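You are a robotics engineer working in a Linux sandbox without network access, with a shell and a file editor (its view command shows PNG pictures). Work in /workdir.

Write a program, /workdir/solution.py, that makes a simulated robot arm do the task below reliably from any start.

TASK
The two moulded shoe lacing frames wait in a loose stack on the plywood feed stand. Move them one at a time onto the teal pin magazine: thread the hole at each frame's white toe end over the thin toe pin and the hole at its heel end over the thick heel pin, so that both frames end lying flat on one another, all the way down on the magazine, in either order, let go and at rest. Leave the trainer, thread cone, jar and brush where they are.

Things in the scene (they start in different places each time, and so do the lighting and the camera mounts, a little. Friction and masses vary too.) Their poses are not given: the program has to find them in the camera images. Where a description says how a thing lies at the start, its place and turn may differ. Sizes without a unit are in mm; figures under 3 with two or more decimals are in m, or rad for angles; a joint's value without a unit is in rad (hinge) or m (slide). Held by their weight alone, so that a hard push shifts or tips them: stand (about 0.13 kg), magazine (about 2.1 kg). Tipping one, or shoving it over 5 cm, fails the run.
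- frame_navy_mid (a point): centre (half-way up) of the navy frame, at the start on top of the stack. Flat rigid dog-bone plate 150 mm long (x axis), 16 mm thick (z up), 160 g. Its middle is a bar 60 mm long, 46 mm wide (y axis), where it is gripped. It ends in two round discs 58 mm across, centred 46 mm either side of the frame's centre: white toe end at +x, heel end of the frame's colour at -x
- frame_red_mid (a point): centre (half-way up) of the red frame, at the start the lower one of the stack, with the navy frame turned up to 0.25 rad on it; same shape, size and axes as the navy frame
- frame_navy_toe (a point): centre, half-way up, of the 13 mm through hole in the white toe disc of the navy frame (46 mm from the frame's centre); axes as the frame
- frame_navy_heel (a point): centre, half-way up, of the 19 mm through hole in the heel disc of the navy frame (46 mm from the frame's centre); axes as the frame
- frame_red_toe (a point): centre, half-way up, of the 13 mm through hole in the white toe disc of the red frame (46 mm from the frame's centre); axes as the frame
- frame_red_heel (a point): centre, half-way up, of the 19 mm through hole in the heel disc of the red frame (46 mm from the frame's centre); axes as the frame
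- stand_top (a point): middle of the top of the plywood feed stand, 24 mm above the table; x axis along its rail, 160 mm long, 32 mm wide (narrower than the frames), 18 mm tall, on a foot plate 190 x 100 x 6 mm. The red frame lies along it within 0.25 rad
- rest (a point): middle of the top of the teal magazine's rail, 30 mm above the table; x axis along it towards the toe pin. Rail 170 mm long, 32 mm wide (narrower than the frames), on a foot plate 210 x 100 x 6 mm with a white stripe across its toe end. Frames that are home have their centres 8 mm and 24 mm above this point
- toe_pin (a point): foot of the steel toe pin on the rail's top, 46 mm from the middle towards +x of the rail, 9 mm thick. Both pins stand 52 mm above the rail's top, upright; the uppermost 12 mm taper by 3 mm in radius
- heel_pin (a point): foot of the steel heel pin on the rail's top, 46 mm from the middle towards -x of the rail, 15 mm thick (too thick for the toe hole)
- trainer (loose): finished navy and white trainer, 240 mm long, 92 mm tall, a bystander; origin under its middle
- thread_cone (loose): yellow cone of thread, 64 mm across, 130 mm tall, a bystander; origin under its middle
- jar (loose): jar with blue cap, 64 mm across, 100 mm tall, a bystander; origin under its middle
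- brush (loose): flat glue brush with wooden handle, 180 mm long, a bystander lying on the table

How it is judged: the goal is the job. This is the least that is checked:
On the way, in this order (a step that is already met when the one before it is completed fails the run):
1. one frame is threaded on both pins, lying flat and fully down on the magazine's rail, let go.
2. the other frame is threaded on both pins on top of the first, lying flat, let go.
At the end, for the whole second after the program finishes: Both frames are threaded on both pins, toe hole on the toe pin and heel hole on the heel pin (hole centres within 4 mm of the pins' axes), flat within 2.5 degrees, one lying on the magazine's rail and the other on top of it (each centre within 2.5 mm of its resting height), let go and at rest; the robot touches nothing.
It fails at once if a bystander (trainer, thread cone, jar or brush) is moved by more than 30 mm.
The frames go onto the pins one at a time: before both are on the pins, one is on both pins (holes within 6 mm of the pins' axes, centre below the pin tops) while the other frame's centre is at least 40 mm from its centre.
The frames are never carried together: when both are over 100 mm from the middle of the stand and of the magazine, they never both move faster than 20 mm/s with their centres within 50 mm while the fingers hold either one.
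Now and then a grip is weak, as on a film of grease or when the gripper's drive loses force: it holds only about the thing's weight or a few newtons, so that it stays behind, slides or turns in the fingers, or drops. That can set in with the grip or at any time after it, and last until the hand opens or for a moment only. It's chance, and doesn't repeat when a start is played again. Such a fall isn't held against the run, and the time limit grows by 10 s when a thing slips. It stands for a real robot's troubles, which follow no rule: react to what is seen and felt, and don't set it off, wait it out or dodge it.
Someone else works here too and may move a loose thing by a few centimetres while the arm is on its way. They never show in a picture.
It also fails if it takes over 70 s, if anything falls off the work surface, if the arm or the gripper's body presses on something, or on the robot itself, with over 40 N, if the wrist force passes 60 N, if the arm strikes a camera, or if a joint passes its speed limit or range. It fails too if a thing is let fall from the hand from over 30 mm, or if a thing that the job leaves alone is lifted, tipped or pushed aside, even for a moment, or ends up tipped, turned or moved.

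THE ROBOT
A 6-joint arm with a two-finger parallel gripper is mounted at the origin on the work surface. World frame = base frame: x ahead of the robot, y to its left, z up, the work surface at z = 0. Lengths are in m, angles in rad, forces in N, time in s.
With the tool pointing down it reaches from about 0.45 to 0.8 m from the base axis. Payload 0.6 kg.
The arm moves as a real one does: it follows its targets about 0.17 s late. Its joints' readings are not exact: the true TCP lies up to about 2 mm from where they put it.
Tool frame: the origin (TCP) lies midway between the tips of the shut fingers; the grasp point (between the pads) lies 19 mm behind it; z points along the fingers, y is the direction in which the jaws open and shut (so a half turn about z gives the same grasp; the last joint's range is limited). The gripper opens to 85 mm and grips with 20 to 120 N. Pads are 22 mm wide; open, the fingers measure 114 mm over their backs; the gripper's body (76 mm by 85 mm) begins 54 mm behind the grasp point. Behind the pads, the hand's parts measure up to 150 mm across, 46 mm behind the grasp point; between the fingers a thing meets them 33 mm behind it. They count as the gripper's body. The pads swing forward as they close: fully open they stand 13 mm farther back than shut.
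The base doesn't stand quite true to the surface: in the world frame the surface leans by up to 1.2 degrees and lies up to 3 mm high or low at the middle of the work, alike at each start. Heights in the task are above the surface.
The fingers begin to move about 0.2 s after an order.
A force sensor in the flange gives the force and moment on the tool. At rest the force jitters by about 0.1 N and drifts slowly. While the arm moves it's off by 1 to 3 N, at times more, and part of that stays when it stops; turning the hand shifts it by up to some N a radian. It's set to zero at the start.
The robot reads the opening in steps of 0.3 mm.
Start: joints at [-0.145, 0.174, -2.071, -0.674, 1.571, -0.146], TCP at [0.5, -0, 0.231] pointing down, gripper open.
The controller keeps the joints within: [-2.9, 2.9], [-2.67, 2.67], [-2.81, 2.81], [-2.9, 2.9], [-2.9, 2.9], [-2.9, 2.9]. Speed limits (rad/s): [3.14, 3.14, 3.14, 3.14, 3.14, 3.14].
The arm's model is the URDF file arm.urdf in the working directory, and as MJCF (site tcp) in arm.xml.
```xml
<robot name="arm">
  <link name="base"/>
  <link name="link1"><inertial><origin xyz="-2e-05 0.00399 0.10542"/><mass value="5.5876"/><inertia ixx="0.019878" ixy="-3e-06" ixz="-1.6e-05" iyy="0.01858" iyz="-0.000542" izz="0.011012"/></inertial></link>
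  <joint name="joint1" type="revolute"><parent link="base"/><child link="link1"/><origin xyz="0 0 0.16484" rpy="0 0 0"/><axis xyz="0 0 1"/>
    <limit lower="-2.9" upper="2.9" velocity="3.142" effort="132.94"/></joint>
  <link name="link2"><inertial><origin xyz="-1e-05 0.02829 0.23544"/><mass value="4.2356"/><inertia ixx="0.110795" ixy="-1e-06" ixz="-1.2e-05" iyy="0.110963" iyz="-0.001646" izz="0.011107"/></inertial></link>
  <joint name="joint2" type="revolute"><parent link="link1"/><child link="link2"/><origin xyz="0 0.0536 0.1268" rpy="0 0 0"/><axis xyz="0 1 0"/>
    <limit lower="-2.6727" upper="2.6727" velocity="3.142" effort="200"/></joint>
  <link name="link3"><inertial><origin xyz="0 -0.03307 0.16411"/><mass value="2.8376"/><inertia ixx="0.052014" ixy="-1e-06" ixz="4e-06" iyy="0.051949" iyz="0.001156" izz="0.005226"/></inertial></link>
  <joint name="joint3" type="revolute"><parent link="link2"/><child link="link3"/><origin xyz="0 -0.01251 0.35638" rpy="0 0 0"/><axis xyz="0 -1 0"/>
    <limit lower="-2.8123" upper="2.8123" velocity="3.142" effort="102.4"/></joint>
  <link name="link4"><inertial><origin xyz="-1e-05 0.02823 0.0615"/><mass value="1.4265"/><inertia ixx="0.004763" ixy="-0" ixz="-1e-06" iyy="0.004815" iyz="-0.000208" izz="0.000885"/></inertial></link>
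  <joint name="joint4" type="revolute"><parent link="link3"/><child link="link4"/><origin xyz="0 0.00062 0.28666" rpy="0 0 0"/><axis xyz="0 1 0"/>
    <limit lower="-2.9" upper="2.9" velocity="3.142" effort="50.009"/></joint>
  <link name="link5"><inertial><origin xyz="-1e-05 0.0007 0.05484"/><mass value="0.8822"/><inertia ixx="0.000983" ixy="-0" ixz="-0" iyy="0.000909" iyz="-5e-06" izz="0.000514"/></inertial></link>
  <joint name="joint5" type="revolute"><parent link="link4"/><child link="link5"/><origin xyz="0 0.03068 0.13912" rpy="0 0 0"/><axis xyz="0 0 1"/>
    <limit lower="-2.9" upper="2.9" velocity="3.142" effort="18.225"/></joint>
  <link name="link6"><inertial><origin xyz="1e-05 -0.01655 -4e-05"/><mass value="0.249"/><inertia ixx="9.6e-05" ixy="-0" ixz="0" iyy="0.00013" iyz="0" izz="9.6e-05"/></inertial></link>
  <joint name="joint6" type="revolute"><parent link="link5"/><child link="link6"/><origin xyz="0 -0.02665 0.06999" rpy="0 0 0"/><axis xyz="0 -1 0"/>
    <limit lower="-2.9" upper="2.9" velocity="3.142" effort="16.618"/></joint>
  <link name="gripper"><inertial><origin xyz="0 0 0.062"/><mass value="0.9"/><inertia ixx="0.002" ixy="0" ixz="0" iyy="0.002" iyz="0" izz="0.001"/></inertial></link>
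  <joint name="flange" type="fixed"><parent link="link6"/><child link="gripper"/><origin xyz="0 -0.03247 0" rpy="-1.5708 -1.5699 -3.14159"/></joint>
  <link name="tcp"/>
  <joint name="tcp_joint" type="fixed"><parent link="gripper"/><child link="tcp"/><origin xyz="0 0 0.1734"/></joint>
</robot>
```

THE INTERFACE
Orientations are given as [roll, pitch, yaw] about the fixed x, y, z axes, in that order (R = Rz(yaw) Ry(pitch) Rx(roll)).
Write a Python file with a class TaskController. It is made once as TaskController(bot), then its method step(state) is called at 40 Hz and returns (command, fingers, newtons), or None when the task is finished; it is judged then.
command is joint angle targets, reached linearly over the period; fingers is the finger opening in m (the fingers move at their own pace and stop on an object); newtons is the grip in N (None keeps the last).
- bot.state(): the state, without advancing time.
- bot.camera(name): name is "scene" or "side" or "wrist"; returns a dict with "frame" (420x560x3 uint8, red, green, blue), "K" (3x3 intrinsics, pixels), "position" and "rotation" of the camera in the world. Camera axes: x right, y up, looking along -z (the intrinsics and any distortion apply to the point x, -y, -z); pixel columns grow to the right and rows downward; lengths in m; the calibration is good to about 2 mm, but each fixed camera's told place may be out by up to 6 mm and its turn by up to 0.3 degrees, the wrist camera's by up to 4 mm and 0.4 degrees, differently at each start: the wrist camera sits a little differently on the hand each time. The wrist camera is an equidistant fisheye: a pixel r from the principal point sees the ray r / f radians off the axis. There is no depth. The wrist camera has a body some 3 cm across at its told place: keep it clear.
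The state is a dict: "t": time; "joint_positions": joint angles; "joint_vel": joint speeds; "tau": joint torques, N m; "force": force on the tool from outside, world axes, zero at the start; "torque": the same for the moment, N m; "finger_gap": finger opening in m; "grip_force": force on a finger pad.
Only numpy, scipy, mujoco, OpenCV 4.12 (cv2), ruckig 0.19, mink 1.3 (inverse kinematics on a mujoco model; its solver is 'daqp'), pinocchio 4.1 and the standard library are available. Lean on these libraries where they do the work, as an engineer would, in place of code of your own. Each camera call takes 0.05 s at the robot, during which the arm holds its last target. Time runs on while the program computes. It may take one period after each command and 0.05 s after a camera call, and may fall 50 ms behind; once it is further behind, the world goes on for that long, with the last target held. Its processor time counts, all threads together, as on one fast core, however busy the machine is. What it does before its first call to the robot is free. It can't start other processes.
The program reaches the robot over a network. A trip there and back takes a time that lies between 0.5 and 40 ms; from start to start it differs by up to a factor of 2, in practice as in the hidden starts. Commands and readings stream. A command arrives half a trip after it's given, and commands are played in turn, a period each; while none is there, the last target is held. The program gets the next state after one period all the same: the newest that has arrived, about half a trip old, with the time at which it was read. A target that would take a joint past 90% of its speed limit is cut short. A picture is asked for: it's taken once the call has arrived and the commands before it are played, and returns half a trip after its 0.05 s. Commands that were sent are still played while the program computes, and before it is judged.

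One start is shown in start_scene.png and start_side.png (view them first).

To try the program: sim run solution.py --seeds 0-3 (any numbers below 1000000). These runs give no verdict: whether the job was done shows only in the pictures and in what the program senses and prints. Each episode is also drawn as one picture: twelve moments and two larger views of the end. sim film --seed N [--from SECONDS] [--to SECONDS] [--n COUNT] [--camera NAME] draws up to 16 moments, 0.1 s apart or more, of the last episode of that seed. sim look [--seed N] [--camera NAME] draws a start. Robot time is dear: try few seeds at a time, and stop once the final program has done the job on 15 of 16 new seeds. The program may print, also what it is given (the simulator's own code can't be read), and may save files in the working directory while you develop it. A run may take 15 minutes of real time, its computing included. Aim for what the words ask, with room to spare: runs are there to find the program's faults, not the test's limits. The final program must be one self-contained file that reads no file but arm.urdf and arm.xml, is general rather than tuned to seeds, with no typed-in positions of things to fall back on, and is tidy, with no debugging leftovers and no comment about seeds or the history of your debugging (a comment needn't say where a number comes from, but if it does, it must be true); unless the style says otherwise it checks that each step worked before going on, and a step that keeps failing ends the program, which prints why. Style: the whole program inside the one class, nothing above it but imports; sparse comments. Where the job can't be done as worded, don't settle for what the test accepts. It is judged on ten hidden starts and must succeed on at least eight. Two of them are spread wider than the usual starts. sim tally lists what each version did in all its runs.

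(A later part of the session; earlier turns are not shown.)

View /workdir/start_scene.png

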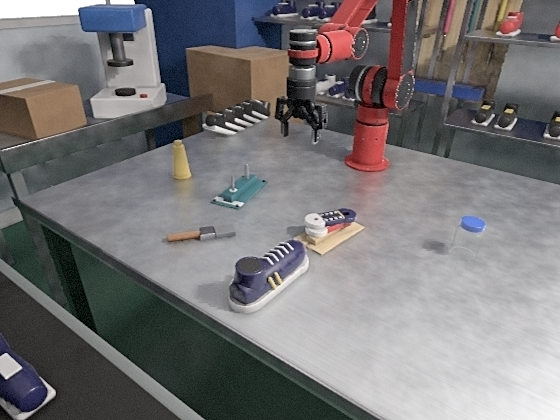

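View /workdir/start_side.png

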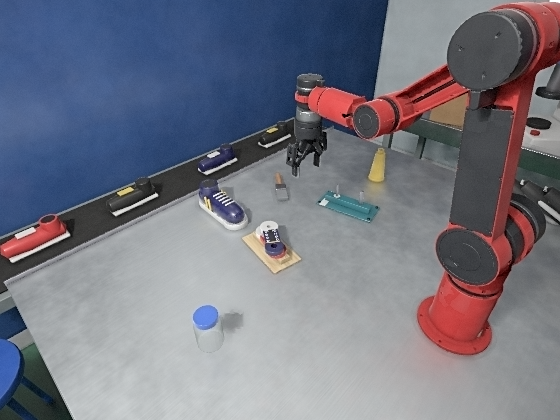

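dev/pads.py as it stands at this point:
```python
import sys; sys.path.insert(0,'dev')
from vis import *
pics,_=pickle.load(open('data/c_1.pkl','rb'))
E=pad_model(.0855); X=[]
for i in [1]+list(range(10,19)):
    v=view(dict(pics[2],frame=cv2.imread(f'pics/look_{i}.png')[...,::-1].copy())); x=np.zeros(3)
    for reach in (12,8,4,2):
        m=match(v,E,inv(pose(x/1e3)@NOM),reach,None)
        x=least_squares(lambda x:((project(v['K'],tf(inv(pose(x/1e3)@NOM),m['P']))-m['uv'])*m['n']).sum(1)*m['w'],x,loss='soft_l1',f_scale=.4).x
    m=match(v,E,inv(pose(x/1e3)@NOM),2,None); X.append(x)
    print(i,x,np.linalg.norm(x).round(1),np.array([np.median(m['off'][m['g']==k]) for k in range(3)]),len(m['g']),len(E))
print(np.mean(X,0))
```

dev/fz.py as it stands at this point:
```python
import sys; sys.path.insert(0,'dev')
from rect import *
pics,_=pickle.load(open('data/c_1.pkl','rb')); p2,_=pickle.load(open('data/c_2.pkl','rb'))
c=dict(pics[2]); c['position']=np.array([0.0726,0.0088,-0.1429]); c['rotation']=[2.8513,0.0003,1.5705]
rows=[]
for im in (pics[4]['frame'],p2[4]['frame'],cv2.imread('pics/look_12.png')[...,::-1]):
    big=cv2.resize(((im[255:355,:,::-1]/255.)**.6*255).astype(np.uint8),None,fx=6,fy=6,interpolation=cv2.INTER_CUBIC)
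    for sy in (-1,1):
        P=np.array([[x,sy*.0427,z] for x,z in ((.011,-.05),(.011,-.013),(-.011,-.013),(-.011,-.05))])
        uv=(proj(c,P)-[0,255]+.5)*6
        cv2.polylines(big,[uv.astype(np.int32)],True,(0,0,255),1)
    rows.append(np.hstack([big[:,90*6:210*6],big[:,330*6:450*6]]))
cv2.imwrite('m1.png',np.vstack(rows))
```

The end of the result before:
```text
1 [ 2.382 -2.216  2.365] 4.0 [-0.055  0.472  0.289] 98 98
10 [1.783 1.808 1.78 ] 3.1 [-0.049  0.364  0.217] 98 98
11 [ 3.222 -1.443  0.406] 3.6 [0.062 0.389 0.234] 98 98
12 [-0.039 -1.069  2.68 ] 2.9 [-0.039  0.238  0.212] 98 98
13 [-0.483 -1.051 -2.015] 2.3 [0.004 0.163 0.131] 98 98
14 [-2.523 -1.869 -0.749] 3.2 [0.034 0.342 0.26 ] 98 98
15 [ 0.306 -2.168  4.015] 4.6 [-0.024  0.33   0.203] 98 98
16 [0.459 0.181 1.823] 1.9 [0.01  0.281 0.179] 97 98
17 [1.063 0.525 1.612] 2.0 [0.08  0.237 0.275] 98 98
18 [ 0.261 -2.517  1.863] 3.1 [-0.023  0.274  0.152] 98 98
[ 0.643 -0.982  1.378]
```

```bash
cd /workdir; cat > solution.py <<'E'
from collections import deque
from types import SimpleNamespace

import cv2
import mink
import mujoco
import numpy as np
import ruckig
from numpy.linalg import inv, norm
from scipy.optimize import least_squares
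from scipy.spatial.transform import Rotation


class TaskController:
    """Threads two lacing frames onto the pin magazine, guided by the wrist camera and the force sensor.

    Poses are 4x4 matrices. The "hand" pose is the TCP's with z turned up, so that it is
    parallel to a frame it holds. The job is a generator that yields once per control period.
    """

    DT = 0.025
    FLIP = np.diag([1.0, -1.0, -1.0, 1.0])
    THICK, WIDTH, HOLE_X = 0.016, 0.046, 0.046
    STAND_TOP, RAIL_TOP, PIN_LENGTH = 0.024, 0.030, 0.052
    OPEN, GRIP = 0.070, 30.0
    GRASP_DEPTH = 0.0068  # TCP below a held frame's centre; the pads stay clear of what it lies on
    TRAVEL = 0.145  # above the tallest bystander
    ATTEMPTS = 6

    class Failure(Exception):
        pass

    def __init__(self, bot):
        cv2.setNumThreads(1)
        self.shapes = {"magazine": self.magazine_shape(), "navy": self.frame_shape(), "red": self.frame_shape()}
        self.model = mujoco.MjModel.from_xml_path("arm.xml")
        self.sensed = mink.Configuration(self.model)
        self.ordered = mink.Configuration(self.model)
        self.ik_task = mink.FrameTask("tcp", "site", 1.0, 0.3)
        self.ik_limits = [mink.ConfigurationLimit(self.model, min_distance_from_limits=0.03)]
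        self.bot = bot
        self.state = bot.state()
        self.ordered.update(np.array(self.state["joint_positions"]))
        self.target = self.to_vector(self.hand())
        self.opening = 0.085
        self.forces = deque(maxlen=8)
        self.told_mount = self.mount = None
        self.table = np.eye(4)
        self.magazine = None
        self.placed = []
        self.last_held = None
        self.job = self.run()

    def step(self, state):
        self.state = state
        self.forces.append(np.array(state["force"]))
        if self.holding():
            self.last_held = self.hand()
        try:
            next(self.job)
        except StopIteration:
            return None
        except self.Failure as failure:
            print(f"Stopped: {failure}")
            return None
        self.ik_task.set_target(mink.SE3.from_matrix(self.to_pose(self.target) @ self.FLIP))
        for _ in range(2):
            change = mink.solve_ik(self.ordered, [self.ik_task], 1.0, "daqp", 1e-6, limits=self.ik_limits)
            self.ordered.integrate_inplace(change, 1.0)
        return self.ordered.q, self.opening, self.GRIP

    # The job

    def run(self):
        self.magazine, views = yield from self.survey("magazine", [0.006])
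        guess = self.detect(views[-1], "navy", [self.STAND_TOP + 2 * self.THICK])
        yield from self.calibrate(views)
        below = self.detect(views[-1], "red", []) if False else guess
        for name in ("navy", "red"):
            first = yield from self.transfer(name, guess)
            guess = first @ self.pose((0, 0, -self.THICK))
        print("Both frames are home.")

    def transfer(self, name, guess):
        """Brings one frame home and returns where it was first seen."""
        frame = first = yield from self.locate(name, guess)
        for _ in range(self.ATTEMPTS):
            trouble, frame = yield from self.pick_and_place(name, frame)
            frame = yield from self.locate(name, frame)
            if (yield from self.is_home(frame)):
                self.placed.append(frame)
                return first
            self.report(name, trouble or "not home after letting go")
        raise self.Failure(f"the {name} frame is not home after {self.ATTEMPTS} attempts")

    def pick_and_place(self, name, frame):
        """Ends with an empty hand. Returns the trouble met, if any, and where to look for the frame."""
        trouble, frame = yield from self.grasp(name, frame)
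        if trouble:
            yield from self.let_go()
            return trouble, frame
        grip = inv(self.hand()) @ frame
        trouble, grip = yield from self.lift(name, grip)
        if not trouble:
            trouble, grip = yield from self.thread(name, grip)
        if trouble and self.holding():
            yield from self.put_back(frame, grip)
        frame = self.last_held @ grip
        yield from self.let_go()
        return trouble, frame

    def grasp(self, name, frame):
        """Closes in on the frame, looking again at each stage in case it has been moved."""
        self.opening = self.OPEN
        for _ in range(4):
            yield from self.move(self.grasp_pose(frame, 0.030))
            seen = self.track((yield from self.look()), name, frame)
            if seen is None:
                return "lost from sight", frame
            shift, frame = self.apart(seen, frame), seen
            if shift > 0.008:
                continue
            if not (yield from self.move(self.grasp_pose(frame), 0.035, limit=7.0)):
                if (inv(frame) @ self.hand())[2, 3] > 0.002 - self.GRASP_DEPTH + 0.003:
                    return "the fingers met something", frame
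            seen = self.track((yield from self.look()), name, frame)
            if seen is None:
                return "lost from sight", frame
            shift, frame = self.apart(seen, frame), seen
            if shift < 0.004:
                yield from self.fingers(0.0)
                return (None if self.holding() else "not between the fingers"), frame
            yield from self.move(self.to_pose(self.target) @ self.pose((0, 0, 0.030)), 0.15)
        return "it keeps moving", frame

    def lift(self, name, grip):
        rise = self.pose(0.015 * self.table[:3, 2])
        if not (yield from self.move(rise @ self.to_pose(self.target), 0.04, limit=14.0)):
            return "caught on something", grip
        return (yield from self.check_grip(name, grip))

    def check_grip(self, name, grip, view=None):
        """Measures the frame's pose in the hand."""
        view = view or (yield from self.look())
        seen = self.track(view, name, view.hand @ grip) if self.holding() else None
        if seen is None:
            return "slipped from the fingers", grip
        grip = inv(view.hand) @ seen
        if self.tilt(grip) > 0.17 or grip[2, 3] < self.GRASP_DEPTH - 0.007:
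            return "slipped in the fingers", grip
        return None, grip

    def thread(self, name, grip):
        seat = self.seat_height()
        above = self.PIN_LENGTH + self.THICK / 2
        side = np.sign((inv(self.magazine) @ self.hand())[1, 3])
        yield from self.travel(self.magazine @ self.pose((0, side * 0.12, self.TRAVEL - self.RAIL_TOP)), carrying=True)
        for _ in range(3):
            view = yield from self.look()
            trouble, grip = yield from self.check_grip(name, grip, view)
            if trouble:
                return trouble, grip
            if not self.update_magazine(view, [view.hand @ grip]):
                return "the magazine is lost from sight", grip
            yield from self.move(self.magazine @ self.pose((0, 0, above + 0.012)) @ inv(grip))
            trouble, grip = yield from self.check_grip(name, grip)
            if trouble:
                return trouble, grip

            def hand_at(height):
                return self.magazine @ self.pose((0, 0, height)) @ inv(grip)

            yield from self.move(hand_at(above + 0.005), 0.05)
            yield from self.settle()
            tare = np.mean(self.forces, axis=0)
            for height, speed in ((above - 0.014, 0.018), (seat + 0.005, 0.035), (seat - 0.004, 0.010)):
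                if not (yield from self.move(hand_at(height), speed, limit=5.0, tare=tare, comply=True)):
                    break
            yield from self.settle()
            if not self.holding() or (inv(self.magazine) @ self.hand() @ grip)[2, 3] < seat + 0.006:
                return None, grip
            self.report(name, "blocked on the pins")
            yield from self.move(self.pose(0.003 * self.table[:3, 2]) @ self.to_pose(self.target), 0.03)
            yield from self.travel(self.magazine @ self.pose((0, side * 0.12, self.TRAVEL - self.RAIL_TOP)), carrying=True)
        return "it does not go onto the pins", grip

    def put_back(self, frame, grip):
        """Sets a badly held frame down where it was picked up."""
        goal = frame @ inv(grip)
        if self.tilt(goal) > 0.5:
            goal = self.grasp_pose(frame)
        near = self.pose((0, 0, 0.015 + 0.075 * np.sin(self.tilt(inv(frame) @ goal @ grip)))) @ goal
        if norm(self.hand()[:2, 3] - goal[:2, 3]) > 0.03:
            yield from self.travel(near, carrying=True)
        if self.holding():
            yield from self.move(goal, 0.015, limit=6.0)
            yield from self.settle()

    def let_go(self):
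        yield from self.fingers(self.OPEN)
        if self.height(self.hand()) < self.TRAVEL - 0.03:
            yield from self.move(self.to_pose(self.target) @ self.pose((0, 0, 0.025)), 0.15)

    def is_home(self, frame):
        if norm(frame[:2, 3] - self.magazine[:2, 3]) > 0.06:
            return False
        self.update_magazine((yield from self.look()), [frame])
        on_rail = inv(self.magazine) @ frame
        holes = np.array([[self.HOLE_X, 0, 0], [-self.HOLE_X, 0, 0]])
        off = self.apply(on_rail, holes) - holes - [0, 0, self.seat_height()]
        return norm(off[:, :2], axis=1).max() < 0.004 and abs(off[:, 2]).max() < 0.004

    def seat_height(self):
        return (len(self.placed) + 0.5) * self.THICK

    def grasp_pose(self, frame, above=0.0):
        return frame @ self.pose((0, 0, above - self.GRASP_DEPTH))

    def report(self, name, trouble):
        print(f"{self.state['t']:.1f} s, {name} frame: {trouble}")

    # Finding things

    def survey(self, name, heights):
        """Sweeps the arm's reach from high up."""
        for bearing in (0.0, 0.55, -0.55):
            yield from self.travel(self.pose(turn=(0, 0, bearing)) @ self.pose((0.5, 0, 0.38), (0, -0.1, 0)))
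            view = yield from self.look()
            found = self.detect(view, name, heights)
            if found is not None:
                return found, [view]
        raise self.Failure(f"cannot find the {name}" + ("" if name == "magazine" else " frame"))

    def calibrate(self, views):
        """Fits the camera's mount and the magazine together; the magazine gives the table's plane."""
        for turn, height in ((0.6, 0.17), (-0.6, self.TRAVEL)):
            yield from self.travel(self.view_pose(self.magazine, height, turn))
            view = yield from self.look()
            seen = self.track(view, "magazine", self.magazine)
            if seen is None:
                seen, views = yield from self.survey("magazine", [0.006])
            else:
                views = (views if self.apart(seen, self.magazine) < 0.015 else []) + [view]
            self.magazine = seen
        self.magazine, support = self.fit(views, "magazine", self.magazine, (4, 2, 2), calibrate=True)
        if support < 0.5:
            raise self.Failure("the camera could not be calibrated on the magazine")
        self.table = self.magazine @ self.pose((0, 0, -self.RAIL_TOP))

    def locate(self, name, guess):
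        """Measures a frame from straight above, searching ever wider if it is not at the guess."""
        levels = [0.018, 0.042, 0.065]
        for _ in range(3):
            if guess is None:
                guess, _ = yield from self.survey(name, levels)
            yield from self.travel(self.view_pose(guess, self.TRAVEL))
            view = yield from self.look()
            seen = self.track(view, name, guess, levels)
            if seen is not None and norm(seen[:2, 3] - guess[:2, 3]) < 0.05:
                return seen
            guess = seen
        raise self.Failure(f"cannot get a clear view of the {name} frame")

    def update_magazine(self, view, frames):
        view = SimpleNamespace(**{**vars(view), "clear": view.clear.copy()})
        for frame in frames + self.placed:
            self.blank(view, frame, (-0.077, -0.031, -0.009), (0.077, 0.031, 0.009))
        seen = self.track(view, "magazine", self.magazine)
        if seen is None:
            return False
        level = self.level(seen, self.RAIL_TOP)
        self.magazine = self.fit([view], "magazine", level, (3, 2), flat=True)[0]
        return True

    def view_pose(self, thing, height, turn=0.0):
        pose = self.level(thing, height) @ self.pose(turn=(0, 0, turn)) @ self.pose((-0.025, 0, 0))
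        radius = norm(pose[:2, 3])
        pose[:2, 3] *= np.clip(radius, 0.43, 0.78) / radius
        return pose

    # Motion

    def hand(self):
        self.sensed.update(np.array(self.state["joint_positions"]))
        return self.sensed.get_transform_frame_to_world("tcp", "site").as_matrix() @ self.FLIP

    def holding(self):
        return self.opening == 0.0 and abs(self.state["finger_gap"] - self.WIDTH) < 0.005

    def fingers(self, opening):
        self.opening = opening
        gaps = deque(maxlen=5)
        for tick in range(80):
            gaps.append(self.state["finger_gap"])
            if tick > 14 and np.ptp(gaps) < 0.0004 or abs(gaps[-1] - opening) < 0.004:
                break
            yield

    def settle(self):
        for tick in range(40):
            if tick > 4 and self.apart(self.hand(), self.to_pose(self.target)) < 0.0007:
                break
            yield

    def travel(self, goal, carrying=False):
        """Goes up, across and down, clear of the pins and the bystanders."""
        here = self.to_pose(self.target)
        if self.height(here) < self.TRAVEL - 0.01 and norm(here[:2, 3] - goal[:2, 3]) > 0.035:
            yield from self.move(self.pose((self.TRAVEL - self.height(here)) * self.table[:3, 2]) @ here)
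        if self.height(goal) < self.TRAVEL - 0.01 and (self.holding() or not carrying):
            yield from self.move(self.pose((self.TRAVEL - self.height(goal)) * self.table[:3, 2]) @ goal)
        if self.holding() or not carrying:
            yield from self.move(goal)

    def move(self, goal, speed=0.4, limit=None, tare=None, comply=False):
        """Moves in a straight line. With a force limit it stops at contact and returns False."""
        order = ruckig.InputParameter(6)
        order.current_position = list(self.target)
        order.target_position = list(self.to_vector(goal))
        order.max_velocity = [speed] * 3 + [1.5] * 3
        order.max_acceleration = [1.0] * 3 + [4.0] * 3
        order.max_jerk = [8.0] * 3 + [30.0] * 3
        order.synchronization = ruckig.Synchronization.Phase
        path = ruckig.Trajectory(6)
        ruckig.Ruckig(6).calculate(order, path)
        tare = np.mean(self.forces, axis=0) if tare is None else tare
        give = np.zeros(6)
        for t in np.arange(self.DT, path.duration + self.DT, self.DT):
            force = (self.forces[-1] + self.forces[-2 if len(self.forces) > 1 else -1]) / 2 - tare
            if limit and norm(force) > limit:
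                self.target = self.to_vector(self.hand())
                return False
            self.target = np.array(path.at_time(min(t, path.duration))[0]) + give
            yield
        return True

    # Vision

    def look(self):
        yield from self.settle()
        shot = self.bot.camera("wrist")
        camera = self.to_pose(np.r_[shot["position"], shot["rotation"]]) @ self.FLIP
        if self.mount is None:
            self.state = self.bot.state()
            self.mount = self.told_mount = inv(self.hand()) @ camera
        view = self.make_view(shot, camera @ inv(self.told_mount), self.state["finger_gap"])
        yield
        return view

    def make_view(self, shot, hand, gap):
        image = cv2.GaussianBlur(shot["frame"].astype(np.float32), (0, 0), 0.8)
        view = SimpleNamespace(image=image, K=np.array(shot["K"]), hand=hand, gap=gap)
        view.clear = np.zeros(image.shape[:2], np.uint8)
        view.clear[4:-4, 4:-4] = 1
        for side in (-1, 1):
            self.blank(view, hand, (-0.014, side * (gap / 2 - 0.003), self.pad_setback(gap)), (0.014, side * (gap / 2 + 0.018), 0.05))
            self.blank(view, hand, (-0.02, side * (gap / 2 - 0.008), 0.052), (0.02, side * (gap / 2 + 0.035), 0.075))
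        self.blank(view, hand, (-0.02, -0.06, 0.072), (0.028, 0.06, 0.085))
        return view

    def blank(self, view, pose, low, high):
        """Marks the part of the view that a box hides."""
        box = np.stack(np.meshgrid(*np.linspace(low, high, 4).T), axis=-1).reshape(-1, 3)
        pixels = self.project(view, inv(view.hand @ self.mount) @ pose, box)
        cv2.fillConvexPoly(view.clear, cv2.convexHull(pixels.astype(np.int32)), 0)

    def project(self, view, to_camera, points):
        p = self.apply(to_camera, points)
        r = np.hypot(p[..., 0], p[..., 1]) + 1e-12
        return p[..., :2] * (view.K[0, 0] * np.arctan2(r, p[..., 2]) / r)[..., None] + view.K[:2, 2]

    def tint(self, view, name, pixels):
        """How much the picture has the thing's colour at the pixels, from 0 to 1."""
        grey = np.median(view.image[:260:8, ::8], axis=(0, 1)) + 4
        colour = cv2.remap(view.image, pixels.astype(np.float32), None, cv2.INTER_LINEAR) + 4
        r, g, b = np.moveaxis(np.log(colour / grey), -1, 0)
        lead = {"magazine": np.minimum(g - r, b - r) - 2 * np.maximum(b - g - 0.15, 0),
                "navy": b - np.maximum(r, g),
                "red": np.minimum(r - g, r - g - (g - b))}[name]
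        return np.clip((lead - 0.04) / 0.12, 0, 1)

    def track(self, view, name, guess, heights=None):
        """Refines a guess, or else searches around it. Returns None if the thing is not seen."""
        pose, support = self.fit([view], name, guess)
        if support < 0.7:
            top = self.height(guess) + self.shapes[name].face
            found = self.detect(view, name, heights or [top], guess[:2, 3], 0.22 if heights else 0.17)
            if found is not None:
                pose, support = max((pose, support), self.fit([view], name, found, (3, 2)), key=lambda fit: fit[1])
        return pose if support > 0.55 else None

    def detect(self, view, name, heights, centre=None, span=0.6):
        """Matches edge directions and colour in maps of the view at given heights, then fits the best places."""
        shape, cell = self.shapes[name], 0.0025
        centre = view.hand[:2, 3] + [0.08, 0] if centre is None else centre
        xs = centre[0] + np.arange(-min(span, 0.35), min(span, 0.35), cell)
        ys = centre[1] + np.arange(-span, span, cell)
        candidates = []
        for height in heights:
            grid = np.stack([*np.meshgrid(xs, ys), np.zeros((len(ys), len(xs)))], axis=-1)
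            grid[..., 2] = height - self.apply(inv(self.table), grid)[..., 2]
            pixels = self.project(view, inv(view.hand @ self.mount), grid).astype(np.float32)
            top = np.sqrt(cv2.remap(view.image, pixels, None, cv2.INTER_LINEAR))
            gradient = cv2.Sobel(top, -1, 1, 0) + 1j * cv2.Sobel(top, -1, 0, 1)
            doubled = (gradient ** 2).sum(-1) / ((abs(gradient) ** 2).sum(-1) + 20)
            features = np.dstack([doubled.real, doubled.imag, self.tint(view, name, pixels)]).astype(np.float32)
            features *= cv2.remap(view.clear, pixels, None, cv2.INTER_NEAREST)[..., None]
            features = cv2.GaussianBlur(features, (0, 0), 0.8)
            for yaw, template in shape.templates:
                _, score, _, (i, j) = cv2.minMaxLoc(cv2.matchTemplate(features, template, cv2.TM_CCORR))
                middle = grid[j + len(template) // 2, i + len(template) // 2]
                pose = self.level(self.pose(middle, (0, 0, yaw)), height - shape.face)
                candidates.append((score, pose))
        ranked = []
        for _, pose in sorted(candidates, key=lambda c: -c[0]):
            if len(ranked) < 4 and all(self.apart(pose, other) > 0.015 for other in ranked):
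                ranked.append(pose)
        tilts = [(0, 0, 0)] if name == "magazine" else [(0, 0, 0), (0, 0.3, 0), (0, -0.3, 0), (0.4, 0, 0), (-0.4, 0, 0)]
        best, best_support = None, 0.55
        for start in (pose @ self.pose(turn=tilt) for tilt in tilts for pose in ranked[:2 if any(tilt) else 4]):
            pose, support = self.fit([view], name, start)
            if support > best_support:
                best, best_support = pose, support
            if best_support > 0.75:
                break
        return best

    def fit(self, views, name, guess, reaches=(12, 7, 4, 2, 2), flat=False, calibrate=False):
        """Fits a shape's edges to the views. Returns its pose and the share of its edges confirmed."""
        shape = self.shapes[name]
        free = [0, 1, 5] if flat else list(range(12 if calibrate else 6))
        spread = np.array([20, 20, 8, 60, 60, 200, 3, 3, 3, 4, 4, 4])[free]
        pads = self.pad_edges(views[0].gap) if calibrate else None

        def unpack(x):
            full = np.zeros(12)
            full[free] = x / 1000
            mount = self.told_mount @ self.pose(full[6:9], full[9:]) if calibrate else self.mount
            pose = guess @ self.pose(full[:3], full[3:6])
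            return pose, mount, [inv(view.hand @ mount) @ pose for view in views]

        def misfit(x):
            _, mount, placements = unpack(x)
            errors = [((self.project(view, placement, m.points) - m.pixels) * m.normals).sum(1) * m.weights
                      for view, placement, m in zip(views + views[:1], placements + [inv(mount)], matches)]
            return np.concatenate(errors + [0.3 * x / spread])

        x = np.zeros(len(free))
        for reach in reaches:
            _, mount, placements = unpack(x)
            edges = shape.edges if reach <= 4 else shape.outline
            matches = [self.match(view, edges, placement, reach, view.clear) for view, placement in zip(views, placements)]
            if calibrate:
                matches.append(self.match(views[0], pads, inv(mount), 3 * reach, np.ones_like(views[0].clear)))
            x = least_squares(misfit, x, loss="soft_l1" if reach > 2 else "cauchy", f_scale=0.5, x_scale=spread, max_nfev=6).x
        pose, mount, placements = unpack(x)
        self.mount = mount
        return pose, self.support(views[-1], name, placements[-1])

    def support(self, view, name, placement):
        shape = self.shapes[name]
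        pixels = self.project(view, placement, shape.coloured)
        pixels = pixels[self.is_clear(view.clear, pixels)]
        if len(pixels) < 4 or self.tint(view, name, pixels[None]).mean() < 0.3:
            return 0.0
        shares = []
        for edges in (shape.edges, shape.outline):
            m = self.match(view, edges, placement, 3, view.clear)
            shares.append((abs(m.offsets) < 1.2).sum() / max(m.visible, 0.5 * len(edges)))
        return max(shares[0], 0.85 * shares[1])  # a frame lying face down shows its outline only

    def match(self, view, edges, placement, reach, clear):
        """Looks across each model edge, up to reach pixels, for the picture's edge."""
        points, tangents, contrast = edges[:, :3].copy(), edges[:, 3:6], edges[:, 6:9]
        facing = np.cross(inv(placement)[:3, 3] - points, tangents)[:, 2] > 0
        points[:, 2] -= edges[:, 9] * facing  # where a wall is in view, its foot is the outline
        pixels = self.project(view, placement, points)
        along = self.project(view, placement, points + 1e-4 * tangents) - pixels
        along /= norm(along, axis=1, keepdims=True)
        normals = along[:, ::-1] * [-1, 1]
        steps = np.arange(-reach - 1, reach + 1.1, 0.5)
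        line = pixels[:, None] + normals[:, None] * steps[:, None]
        profile = sum(cv2.remap(view.image, (line + k * along[:, None]).astype(np.float32), None, cv2.INTER_LINEAR)
                      for k in (-1, 0, 1)) / 3
        slope = profile[:, 2:] - profile[:, :-2]
        strength = np.where(contrast.any(1)[:, None], (slope * contrast[:, None]).sum(2), norm(slope, axis=2))
        before, peak, after = strength[:, :-2], strength[:, 1:-1], strength[:, 2:]
        score = peak * ((peak > before) & (peak >= after)) * np.exp(-0.85 * (steps[2:-2] / reach) ** 2)
        best = np.arange(len(points)), score.argmax(1)
        before, peak, after = before[best], peak[best], after[best]
        offsets = steps[2:-2][best[1]] + 0.25 * (before - after) / np.minimum(before - 2 * peak + after, -1e-6)
        visible = self.is_clear(clear, pixels)
        hit = visible & (score[best] > 3)
        return SimpleNamespace(points=points[hit], normals=normals[hit], offsets=offsets[hit], visible=visible.sum(),
                               pixels=(pixels + normals * offsets[:, None])[hit], weights=np.minimum(peak[hit] / 12, 1))

    @staticmethod
    def is_clear(clear, pixels):
        columns, rows = np.clip(pixels, 0, np.array(clear.shape[::-1]) - 1).astype(int).T
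        return clear[rows, columns] > 0

    # Shapes, given in mm. An edge row holds a point, its tangent (anticlockwise), the colour
    # change to expect going outwards (zero: any) and the height of the wall below it.

    def frame_shape(self):
        anything, lighter, darker = np.zeros(3), np.full(3, 0.58), np.full(3, -0.58)
        rim = np.vstack([self.arc((46, 0, 8), 28.7, anything, 16, -2.1, 2.1),
                         self.arc((-46, 0, 8), 28.7, anything, 16, 1.0, 5.28),
                         self.line((-26, -23, 8), (26, -23, 8), anything, 16),
                         self.line((26, 23, 8), (-26, 23, 8), anything, 16)])
        holes = [self.arc((46, 0, 8), 6.8, lighter, pitch=1.5), self.arc((-46, 0, 8), 9.8, anything, pitch=2)]
        marks = [self.arc((x, y, 8.5), 4.2, darker) for x in (-21, -7, 7, 21) for y in (-14.3, 14.3)]
        marks += [self.line((-28, -19, 8.5), (-28, 19, 8.5), darker), self.line((-32, 19, 8.5), (-32, -19, 8.5), darker)]
        coloured = self.arc((-46, 0, 8), 19, anything, 0, 1.0, 5.28)[:, :3]
        pale = self.arc((46, 0, 8), 18, anything, 0, -2.1, 2.1)[:, :3]
        return self.shape(rim, holes, marks, coloured, pale, 0.008)

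    def magazine_shape(self):
        less_teal, darker = np.array([1, -0.35, -0.35]), np.full(3, -0.58)
        rim = np.vstack([self.line((*a, -24), (*b, -24), less_teal, 6) for a, b in (
            ((-103, -50), (66, -50)), ((105, -48), (105, 48)), ((66, 50), (-103, 50)), ((-105, 48), (-105, -48)))])
        stripe = [self.line((*a, -24), (*b, -24), darker) for a, b in (
            ((68, 48), (68, 26)), ((68, -26), (68, -48)), ((92, -33), (92, 33)))]
        washer = [self.arc((46, 0, 0), 12, darker, pitch=1.5)]
        coloured = np.vstack([self.line((-85, y, -24), (60, y, -24), darker)[::3, :3] for y in (-42, 42)])
        pale = np.vstack([self.line((80, y, -24), (80, 1.5 * y, -24), darker)[:, :3] for y in (-30, 30)])
        return self.shape(rim, stripe, washer, coloured, pale, -0.024)

    def shape(self, rim, bold, fine, coloured, pale, face):
        outline = np.vstack([rim, *bold])
        edges = np.vstack([outline, *fine])
        around = rim[:, :3] + 0.008 * np.cross(rim[:, 3:6], (0, 0, 1))
        on_face = edges[abs(edges[:, 2] - face) < 0.002]
        half = int(norm(around[:, :2], axis=1).max() / 0.0025) + 2
        templates = []
        for yaw in np.linspace(-np.pi, np.pi, 48, endpoint=False):
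            template = np.zeros((2 * half + 1, 2 * half + 1, 3), np.float32)
            doubled = -((on_face[:, 3] + 1j * on_face[:, 4]) * np.exp(1j * yaw)) ** 2
            for points, channel, value in ((on_face, 0, doubled.real), (on_face, 1, doubled.imag),
                                           (coloured, 2, 0.5), (pale, 2, -0.25), (around, 2, -0.25)):
                cells = np.rint(self.apply(self.pose(turn=(0, 0, yaw)), points[:, :3]) / 0.0025).astype(int) + half
                np.add.at(template[..., channel], (cells[:, 1], cells[:, 0]), value / len(points))
            templates.append((yaw, template))
        return SimpleNamespace(outline=outline, edges=edges, coloured=coloured, face=face, templates=templates)

    def pad_edges(self, gap):
        lighter, tip = np.full(3, 0.58), 1000 * self.pad_setback(gap)
        edges = []
        for side in (-1, 1):
            y = side * 500 * gap
            for ends in (((8, y, tip), (-8, y, tip)), ((-10.9, y, tip + 3), (-10.9, y, tip + 20)),
                         ((11, y + side * 1.6, tip + 32), (11, y + side * 1.6, tip + 3))):
                edges.append(self.line(*ends[::side], lighter, pitch=1))
        return np.vstack(edges)

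    @staticmethod
    def pad_setback(gap):
        return 0.0567 - np.sqrt(0.057 ** 2 - (gap / 2 - 0.0059) ** 2)

    @staticmethod
    def line(start, end, contrast, wall=0, pitch=3):
        span = np.subtract(end, start)
        count = max(2, int(norm(span) / pitch))
        return np.array([[*(start + span * (i + 0.5) / count) / 1000, *span / norm(span), *contrast, wall / 1000]
                         for i in range(count)])

    @staticmethod
    def arc(centre, radius, contrast, wall=0, start=0, end=2 * np.pi, pitch=3):
        count = max(8, int(radius * (end - start) / pitch))
        angles = start + (end - start) * (np.arange(count) + 0.5) / count
        return np.array([[*np.add(centre, (radius * c, radius * s, 0)) / 1000, -s, c, 0, *contrast, wall / 1000]
                         for c, s in zip(np.cos(angles), np.sin(angles))])

    # Geometry

    def height(self, pose):
        return (inv(self.table) @ pose)[2, 3]

    def level(self, pose, height):
        """The pose laid parallel to the table at a height above it."""
        local = inv(self.table) @ pose
        return self.table @ self.pose((*local[:2, 3], height), (0, 0, np.arctan2(local[1, 0], local[0, 0])))

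    def apart(self, a, b):
        """The greater distance between the ends of a frame at the two poses."""
        ends = np.array([[0.075, 0, 0], [-0.075, 0, 0]])
        return norm(self.apply(a, ends) - self.apply(b, ends), axis=1).max()

    @staticmethod
    def tilt(pose):
        return np.arccos(np.clip(pose[2, 2], -1, 1))

    @staticmethod
    def apply(pose, points):
        return points @ pose[:3, :3].T + pose[:3, 3]

    @staticmethod
    def pose(shift=(0, 0, 0), turn=(0, 0, 0)):
        matrix = np.eye(4)
        matrix[:3, :3] = cv2.Rodrigues(np.array(turn, float))[0]
        matrix[:3, 3] = shift
        return matrix

    def to_pose(self, vector):
        return self.pose(vector[:3], Rotation.from_euler("xyz", vector[3:]).as_rotvec())

    @staticmethod
    def to_vector(pose):
        return np.r_[pose[:3, 3], Rotation.from_matrix(pose[:3, :3]).as_euler("xyz")]
E
sed -i '/below = self.detect/d' solution.py
cat > dev/off.py <<'E'
import sys,pickle,time,cv2,numpy as np
sys.path.insert(0,'.')
from solution import TaskController as TC
from numpy.linalg import inv,norm
from scipy.spatial.transform import Rotation as Rot
np.set_printoptions(precision=2,suppress=True,linewidth=170)
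class Bot:
    def state(s): return dict(joint_positions=np.array([-0.145, 0.174, -2.071, -0.674, 1.571, -0.146]),finger_gap=.0855,t=0)
def make():
    c=TC(Bot()); N=np.eye(4); N[:3,:3]=Rot.from_euler('xyz',[2.8513,.0003,1.5705]).as_matrix(); N[:3,3]=[.0726,.0088,-.1429]
    c.mount=c.told_mount=c.FLIP@N@c.FLIP; return c
def mkview(c,p):
    cam=c.to_pose(np.r_[p['position'],p['rotation']])@c.FLIP
    return c.make_view(p,cam@inv(c.told_mount),p['st']['finger_gap'])
def vec(c,T): 
    if T is None: return None
    v=c.to_vector(T); return np.r_[v[:3]*1e3,np.degrees(v[3:])]
def draw(c,v,things,sc=1):
    im=((v.image[...,::-1]/255.)**.7*255).astype(np.uint8); im[v.clear==0,0]=120
    im=cv2.resize(im,None,fx=sc,fy=sc,interpolation=cv2.INTER_CUBIC)
    for n,T in things:
        if T is None: continue
        for p in c.project(v,inv(v.hand@c.mount)@T,c.shapes[n].edges[:,:3]): cv2.circle(im,tuple(((p+.5)*sc).astype(int).tolist()),sc-1,(0,255,0),-1)
    return im
def mont(im,f='m1.png',w=3):
    im=list(im)
    while len(im)%w: im.append(im[0]*0)
    cv2.imwrite(f,np.vstack([np.hstack(im[i:i+w]) for i in range(0,len(im),w)]))
if __name__=='__main__':
    c=make(); pics,_=pickle.load(open('data/c_1.pkl','rb')); p2,_=pickle.load(open('data/c_2.pkl','rb'))
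    P=[dict(pics[2],frame=cv2.imread(f'pics/look_{i}.png')[...,::-1].copy()) for i in [1]+list(range(10,19))]+[pics[3],p2[3]]
    ims=[]
    for p in P:
        v=mkview(c,p); th=[]
        for n,h in (('magazine',.006),('navy',.056)):
            t=time.process_time(); T=c.detect(v,n,[h]); t=time.process_time()-t; th.append((n,T))
            print(n,vec(c,T),None if T is None else round(c.support(v,n,inv(v.hand@c.mount)@T),2),round(t,2))
        ims.append(draw(c,v,th))
    mont(ims)
    for pp in (pics,p2):
        c=make(); V=[mkview(c,pp[i]) for i in (3,7,8)]; T=c.detect(V[0],'magazine',[.006]); t=time.process_time()
        T,s=c.fit(V,'magazine',c.track(V[-1],'magazine',T),(4,2,2),calibrate=True); print(vec(c,T),s,(c.mount-c.told_mount)[:3,3]*1e3,vec(c,inv(c.told_mount)@c.mount),time.process_time()-t)
E
OMP_NUM_THREADS=1 python dev/off.py
```

View /workdir/m1.png

```text
magazine [ 517.09 -132.89   30.17   -0.77   -0.78   13.4 ] 0.98 0.54
navy None None 0.86
magazine [501.92 143.41  26.02  -1.72  -1.11  -5.21] 0.91 0.5
navy [ 472.89 -309.27   48.92    0.01   -0.32   10.78] 0.92 0.61
magazine [ 609.41 -185.82   33.26   -1.14   -0.71  -25.85] 0.96 0.47
navy [569.95 156.75  40.56  -0.95  -0.44 -11.97] 0.95 0.6
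magazine [511.85  99.09  28.82  -1.51  -1.08 -19.36] 0.97 0.47
navy [ 507.85 -269.96   49.37    0.2    -0.6    -2.8 ] 0.95 0.54
magazine [ 521.79 -277.36   28.19    0.9    -1.52  -17.75] 0.96 0.45
navy [570.35 134.42  38.82  -1.38  -0.25 -12.35] 0.94 0.58
magazine [627.45 164.59  24.31  -1.36  -1.38 -26.31] 0.91 0.48
navy [ 542.41 -274.18   45.98    0.07   -1.14  -16.66] 0.94 0.62
magazine [ 542.73 -227.67   33.09    0.48   -1.22   -9.22] 0.96 0.49
navy [482.83 131.29  45.54  -0.49  -0.74 -33.94] 0.97 0.62
magazine [553.6  143.9   26.72  -2.35   0.4   18.73] 0.94 0.51
navy [ 511.37 -252.15   49.05    0.45   -0.16   -8.52] 0.98 0.6
magazine [451.52 -97.1   30.06   0.24  -1.53  -7.34] 0.92 0.5
navy [352.93 436.8  -13.55   1.61  34.68 100.56] 0.67 0.83
magazine [473.1  104.72  26.18  -2.55  -0.44  24.01] 0.95 0.5
navy [ 455.23 -215.36   46.8    -0.24   -0.4    -3.46] 0.96 0.63
magazine [ 516.42 -132.42   29.27   -0.78   -0.8    13.48] 0.98 0.49
navy None None 0.85
magazine [501.07 143.2   25.74  -1.91  -1.41  -5.36] 0.92 0.49
navy [ 471.9  -310.5    46.05    0.16    0.31   10.34] 0.9 0.65
[ 520.19 -131.11   34.77   -1.11   -0.55   14.02] 0.9794238683127572 [2.27 1.66 4.33] [-1.66 -0.94 -4.8   0.1   0.08 -0.69] 0.06605110399999958
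[505.21 140.14  25.04  -1.52  -0.94  -6.04] 0.9583333333333334 [ 3.14 -0.43 -1.08] [ 0.43 -3.32  0.14 -0.23  0.29  1.01] 0.0685993240000009
```

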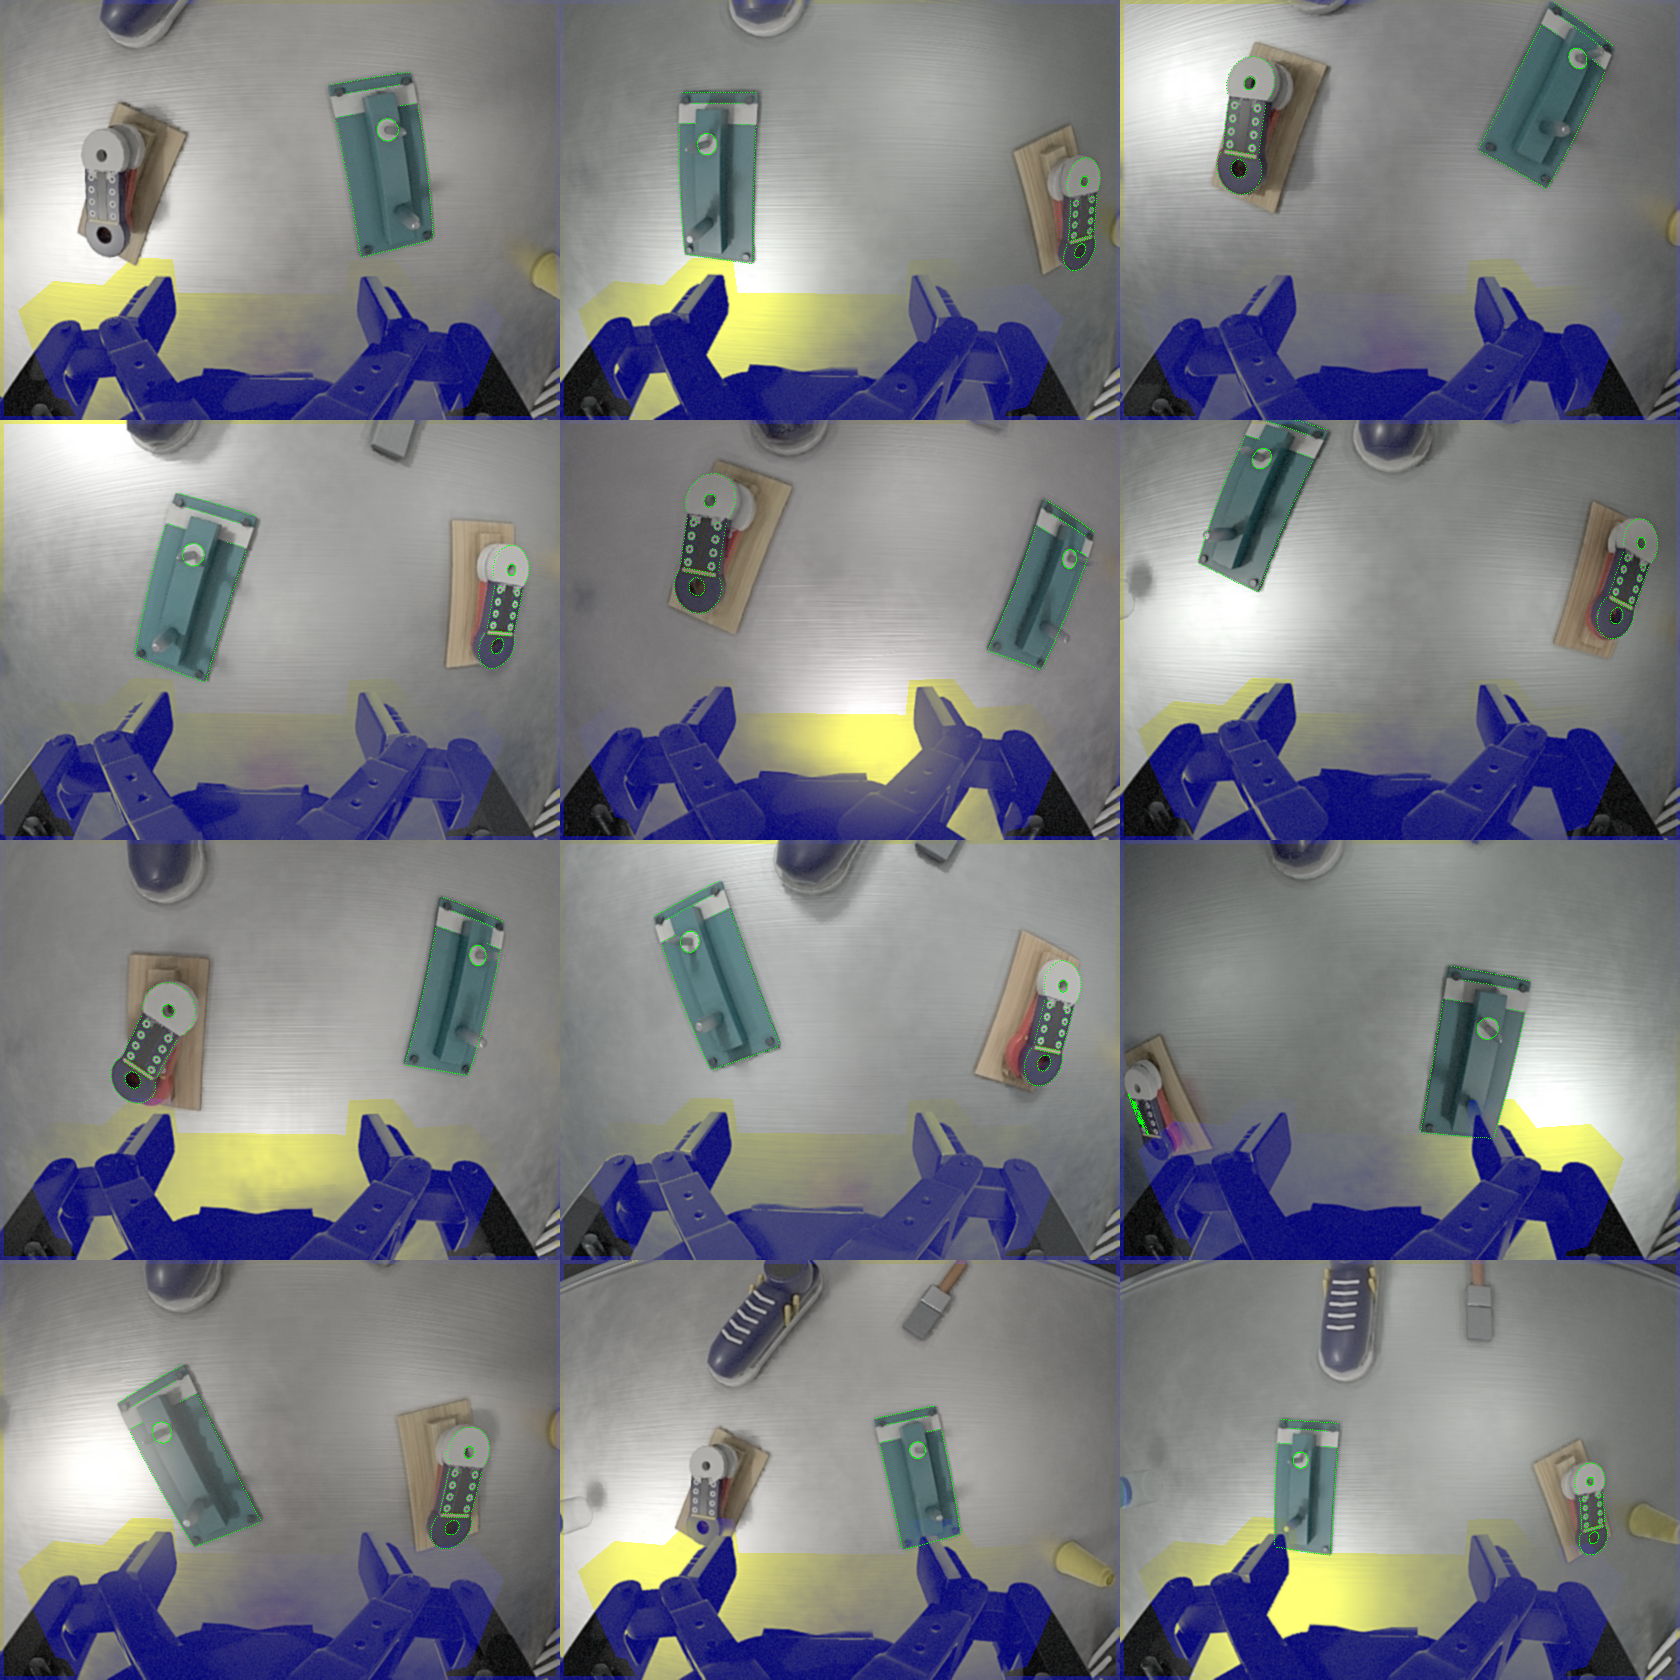

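```bash
cd /workdir; python - <<'E'
s=open('solution.py').read()
def rep(a,b):
    global s
    assert s.count(a)==1,a
    s=s.replace(a,b)
rep("self.blank(view, hand, (-0.02, -0.06, 0.072), (0.028, 0.06, 0.085))","self.blank(view, hand, (-0.04, -0.1, 0.072), (0.012, 0.1, 0.075))")
rep("""self.blank(view, hand, (-0.02, side * (gap / 2 - 0.008), 0.052), (0.02, side * (gap / 2 + 0.035), 0.075))""",
"""self.blank(view, hand, (-0.02, side * (gap / 2 - 0.008), 0.052), (0.018, side * (gap / 2 + 0.035), 0.07))""")
rep('''    def tint(self, view, name, pixels):
        """How much the picture has the thing's colour at the pixels, from 0 to 1."""
        grey = np.median(view.image[:260:8, ::8], axis=(0, 1)) + 4
        colour = cv2.remap(view.image, pixels.astype(np.float32), None, cv2.INTER_LINEAR) + 4
        r, g, b = np.moveaxis(np.log(colour / grey), -1, 0)
        lead = {"magazine": np.minimum(g - r, b - r) - 2 * np.maximum(b - g - 0.15, 0),
                "navy": b - np.maximum(r, g),
                "red": np.minimum(r - g, r - g - (g - b))}[name]
        return np.clip((lead - 0.04) / 0.12, 0, 1)
''','''    @staticmethod
    def tint(name, colour, grey):
        """How far a colour leans from grey towards the thing's own."""
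        r, g, b = np.moveaxis(np.log((colour + 4) / (grey + 4)), -1, 0)
        return {"magazine": np.minimum(g - r, b - r) - 2 * np.maximum(b - g - 0.15, 0),
                "navy": b - np.maximum(r, g),
                "red": np.minimum(r - g, r - g - (g - b))}[name]
''')
rep('''            top = np.sqrt(cv2.remap(view.image, pixels, None, cv2.INTER_LINEAR))
            gradient = cv2.Sobel(top, -1, 1, 0) + 1j * cv2.Sobel(top, -1, 0, 1)
''','''            top = cv2.remap(view.image, pixels, None, cv2.INTER_LINEAR)
            tint = np.clip((self.tint(name, top, grey) - 0.02) / 0.12, 0, 1)
            gradient = cv2.Sobel(top ** 0.5, -1, 1, 0) + 1j * cv2.Sobel(top ** 0.5, -1, 0, 1)
''')
rep("self.tint(view, name, pixels)])","tint])")
rep("        candidates = []\n","        grey = np.median(view.image[:260:8, ::8], axis=(0, 1))\n        candidates = []\n")
rep('''        pixels = self.project(view, placement, shape.coloured)
        pixels = pixels[self.is_clear(view.clear, pixels)]
        if len(pixels) < 4 or self.tint(view, name, pixels[None]).mean() < 0.3:
            return 0.0
''','''        pose = view.hand @ self.mount @ placement
        if self.tilt(pose) > 0.9 or self.height(pose) < -0.01:
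            return 0.0
        colours = []
        for points in (shape.coloured, shape.pale):
            pixels = self.project(view, placement, points)
            columns, rows = pixels[self.is_clear(view.clear, pixels)].astype(int).T
            if len(rows) < 3:
                return 0.0
            colours.append(np.median(view.image[rows, columns], axis=0))
        if self.tint(name, *colours) < 0.02 or colours[0][1] > colours[1][1]:
            return 0.0
''')
rep("coloured=coloured, face","coloured=coloured, pale=pale, face")
rep("self.line(*ends[::side], lighter","self.line(*ends[::-side], lighter")
rep("if support < 0.7:","if support < 0.8:")
rep("return pose if support > 0.55","return pose if support > 0.62")
rep("None, 0.55","None, 0.62")
rep("best_support > 0.75","best_support > 0.8")
open('solution.py','w').write(s)
E
OMP_NUM_THREADS=1 python dev/off.py
```

```text
magazine [ 517.09 -132.89   30.17   -0.77   -0.78   13.4 ] 0.98 0.51
navy [494.7  191.6   42.05  -0.86   0.03  -6.77] 0.94 0.67
magazine [501.92 143.41  26.02  -1.72  -1.11  -5.21] 0.91 0.49
navy [ 472.89 -309.27   48.92    0.01   -0.32   10.78] 0.92 0.63
magazine [ 609.41 -185.82   33.26   -1.14   -0.71  -25.85] 0.96 0.49
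navy [569.95 156.75  40.56  -0.95  -0.44 -11.97] 0.95 0.61
magazine [511.85  99.09  28.82  -1.51  -1.08 -19.36] 0.97 0.52
navy [ 507.85 -269.96   49.37    0.2    -0.6    -2.8 ] 0.95 0.63
magazine [ 521.79 -277.36   28.19    0.9    -1.52  -17.75] 0.96 0.49
navy [570.35 134.42  38.82  -1.38  -0.25 -12.35] 0.94 0.65
magazine [627.45 164.59  24.31  -1.36  -1.38 -26.31] 0.91 0.52
navy [ 542.41 -274.18   45.98    0.07   -1.14  -16.66] 0.94 0.56
magazine [ 542.73 -227.67   33.09    0.48   -1.22   -9.22] 0.96 0.48
navy [482.83 131.29  45.54  -0.49  -0.74 -33.94] 0.97 0.63
magazine [553.6  143.9   26.72  -2.35   0.4   18.73] 0.94 0.54
navy [ 511.37 -252.15   49.05    0.45   -0.16   -8.52] 0.98 0.65
magazine [451.55 -97.06  30.2    0.23  -1.42  -7.37] 0.92 0.53
navy None None 0.87
magazine [473.1  104.72  26.18  -2.55  -0.44  24.01] 0.95 0.48
navy [ 455.25 -215.32   46.85   -0.21   -0.41   -3.47] 0.97 0.6
magazine [ 516.42 -132.42   29.27   -0.78   -0.8    13.48] 0.98 0.48
navy None None 0.79
magazine [501.06 143.25  25.37  -1.78  -1.44  -5.34] 0.93 0.47
navy [ 471.86 -310.72   45.77    0.01    0.24   10.46] 0.91 0.58
[ 520.14 -131.16   27.97   -1.22   -0.62   13.3 ] 0.9765625 [ 2.24  2.65 -2.41] [-2.65 -2.84  1.67  0.11  0.22  0.07] 0.05723601800000111
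[505.   140.08  24.27  -1.3   -1.2   -5.2 ] 0.9609375 [ 1.44 -1.62 -1.56] [ 1.62 -1.82  1.08  0.16  0.1   0.17] 0.055890008000000435
```

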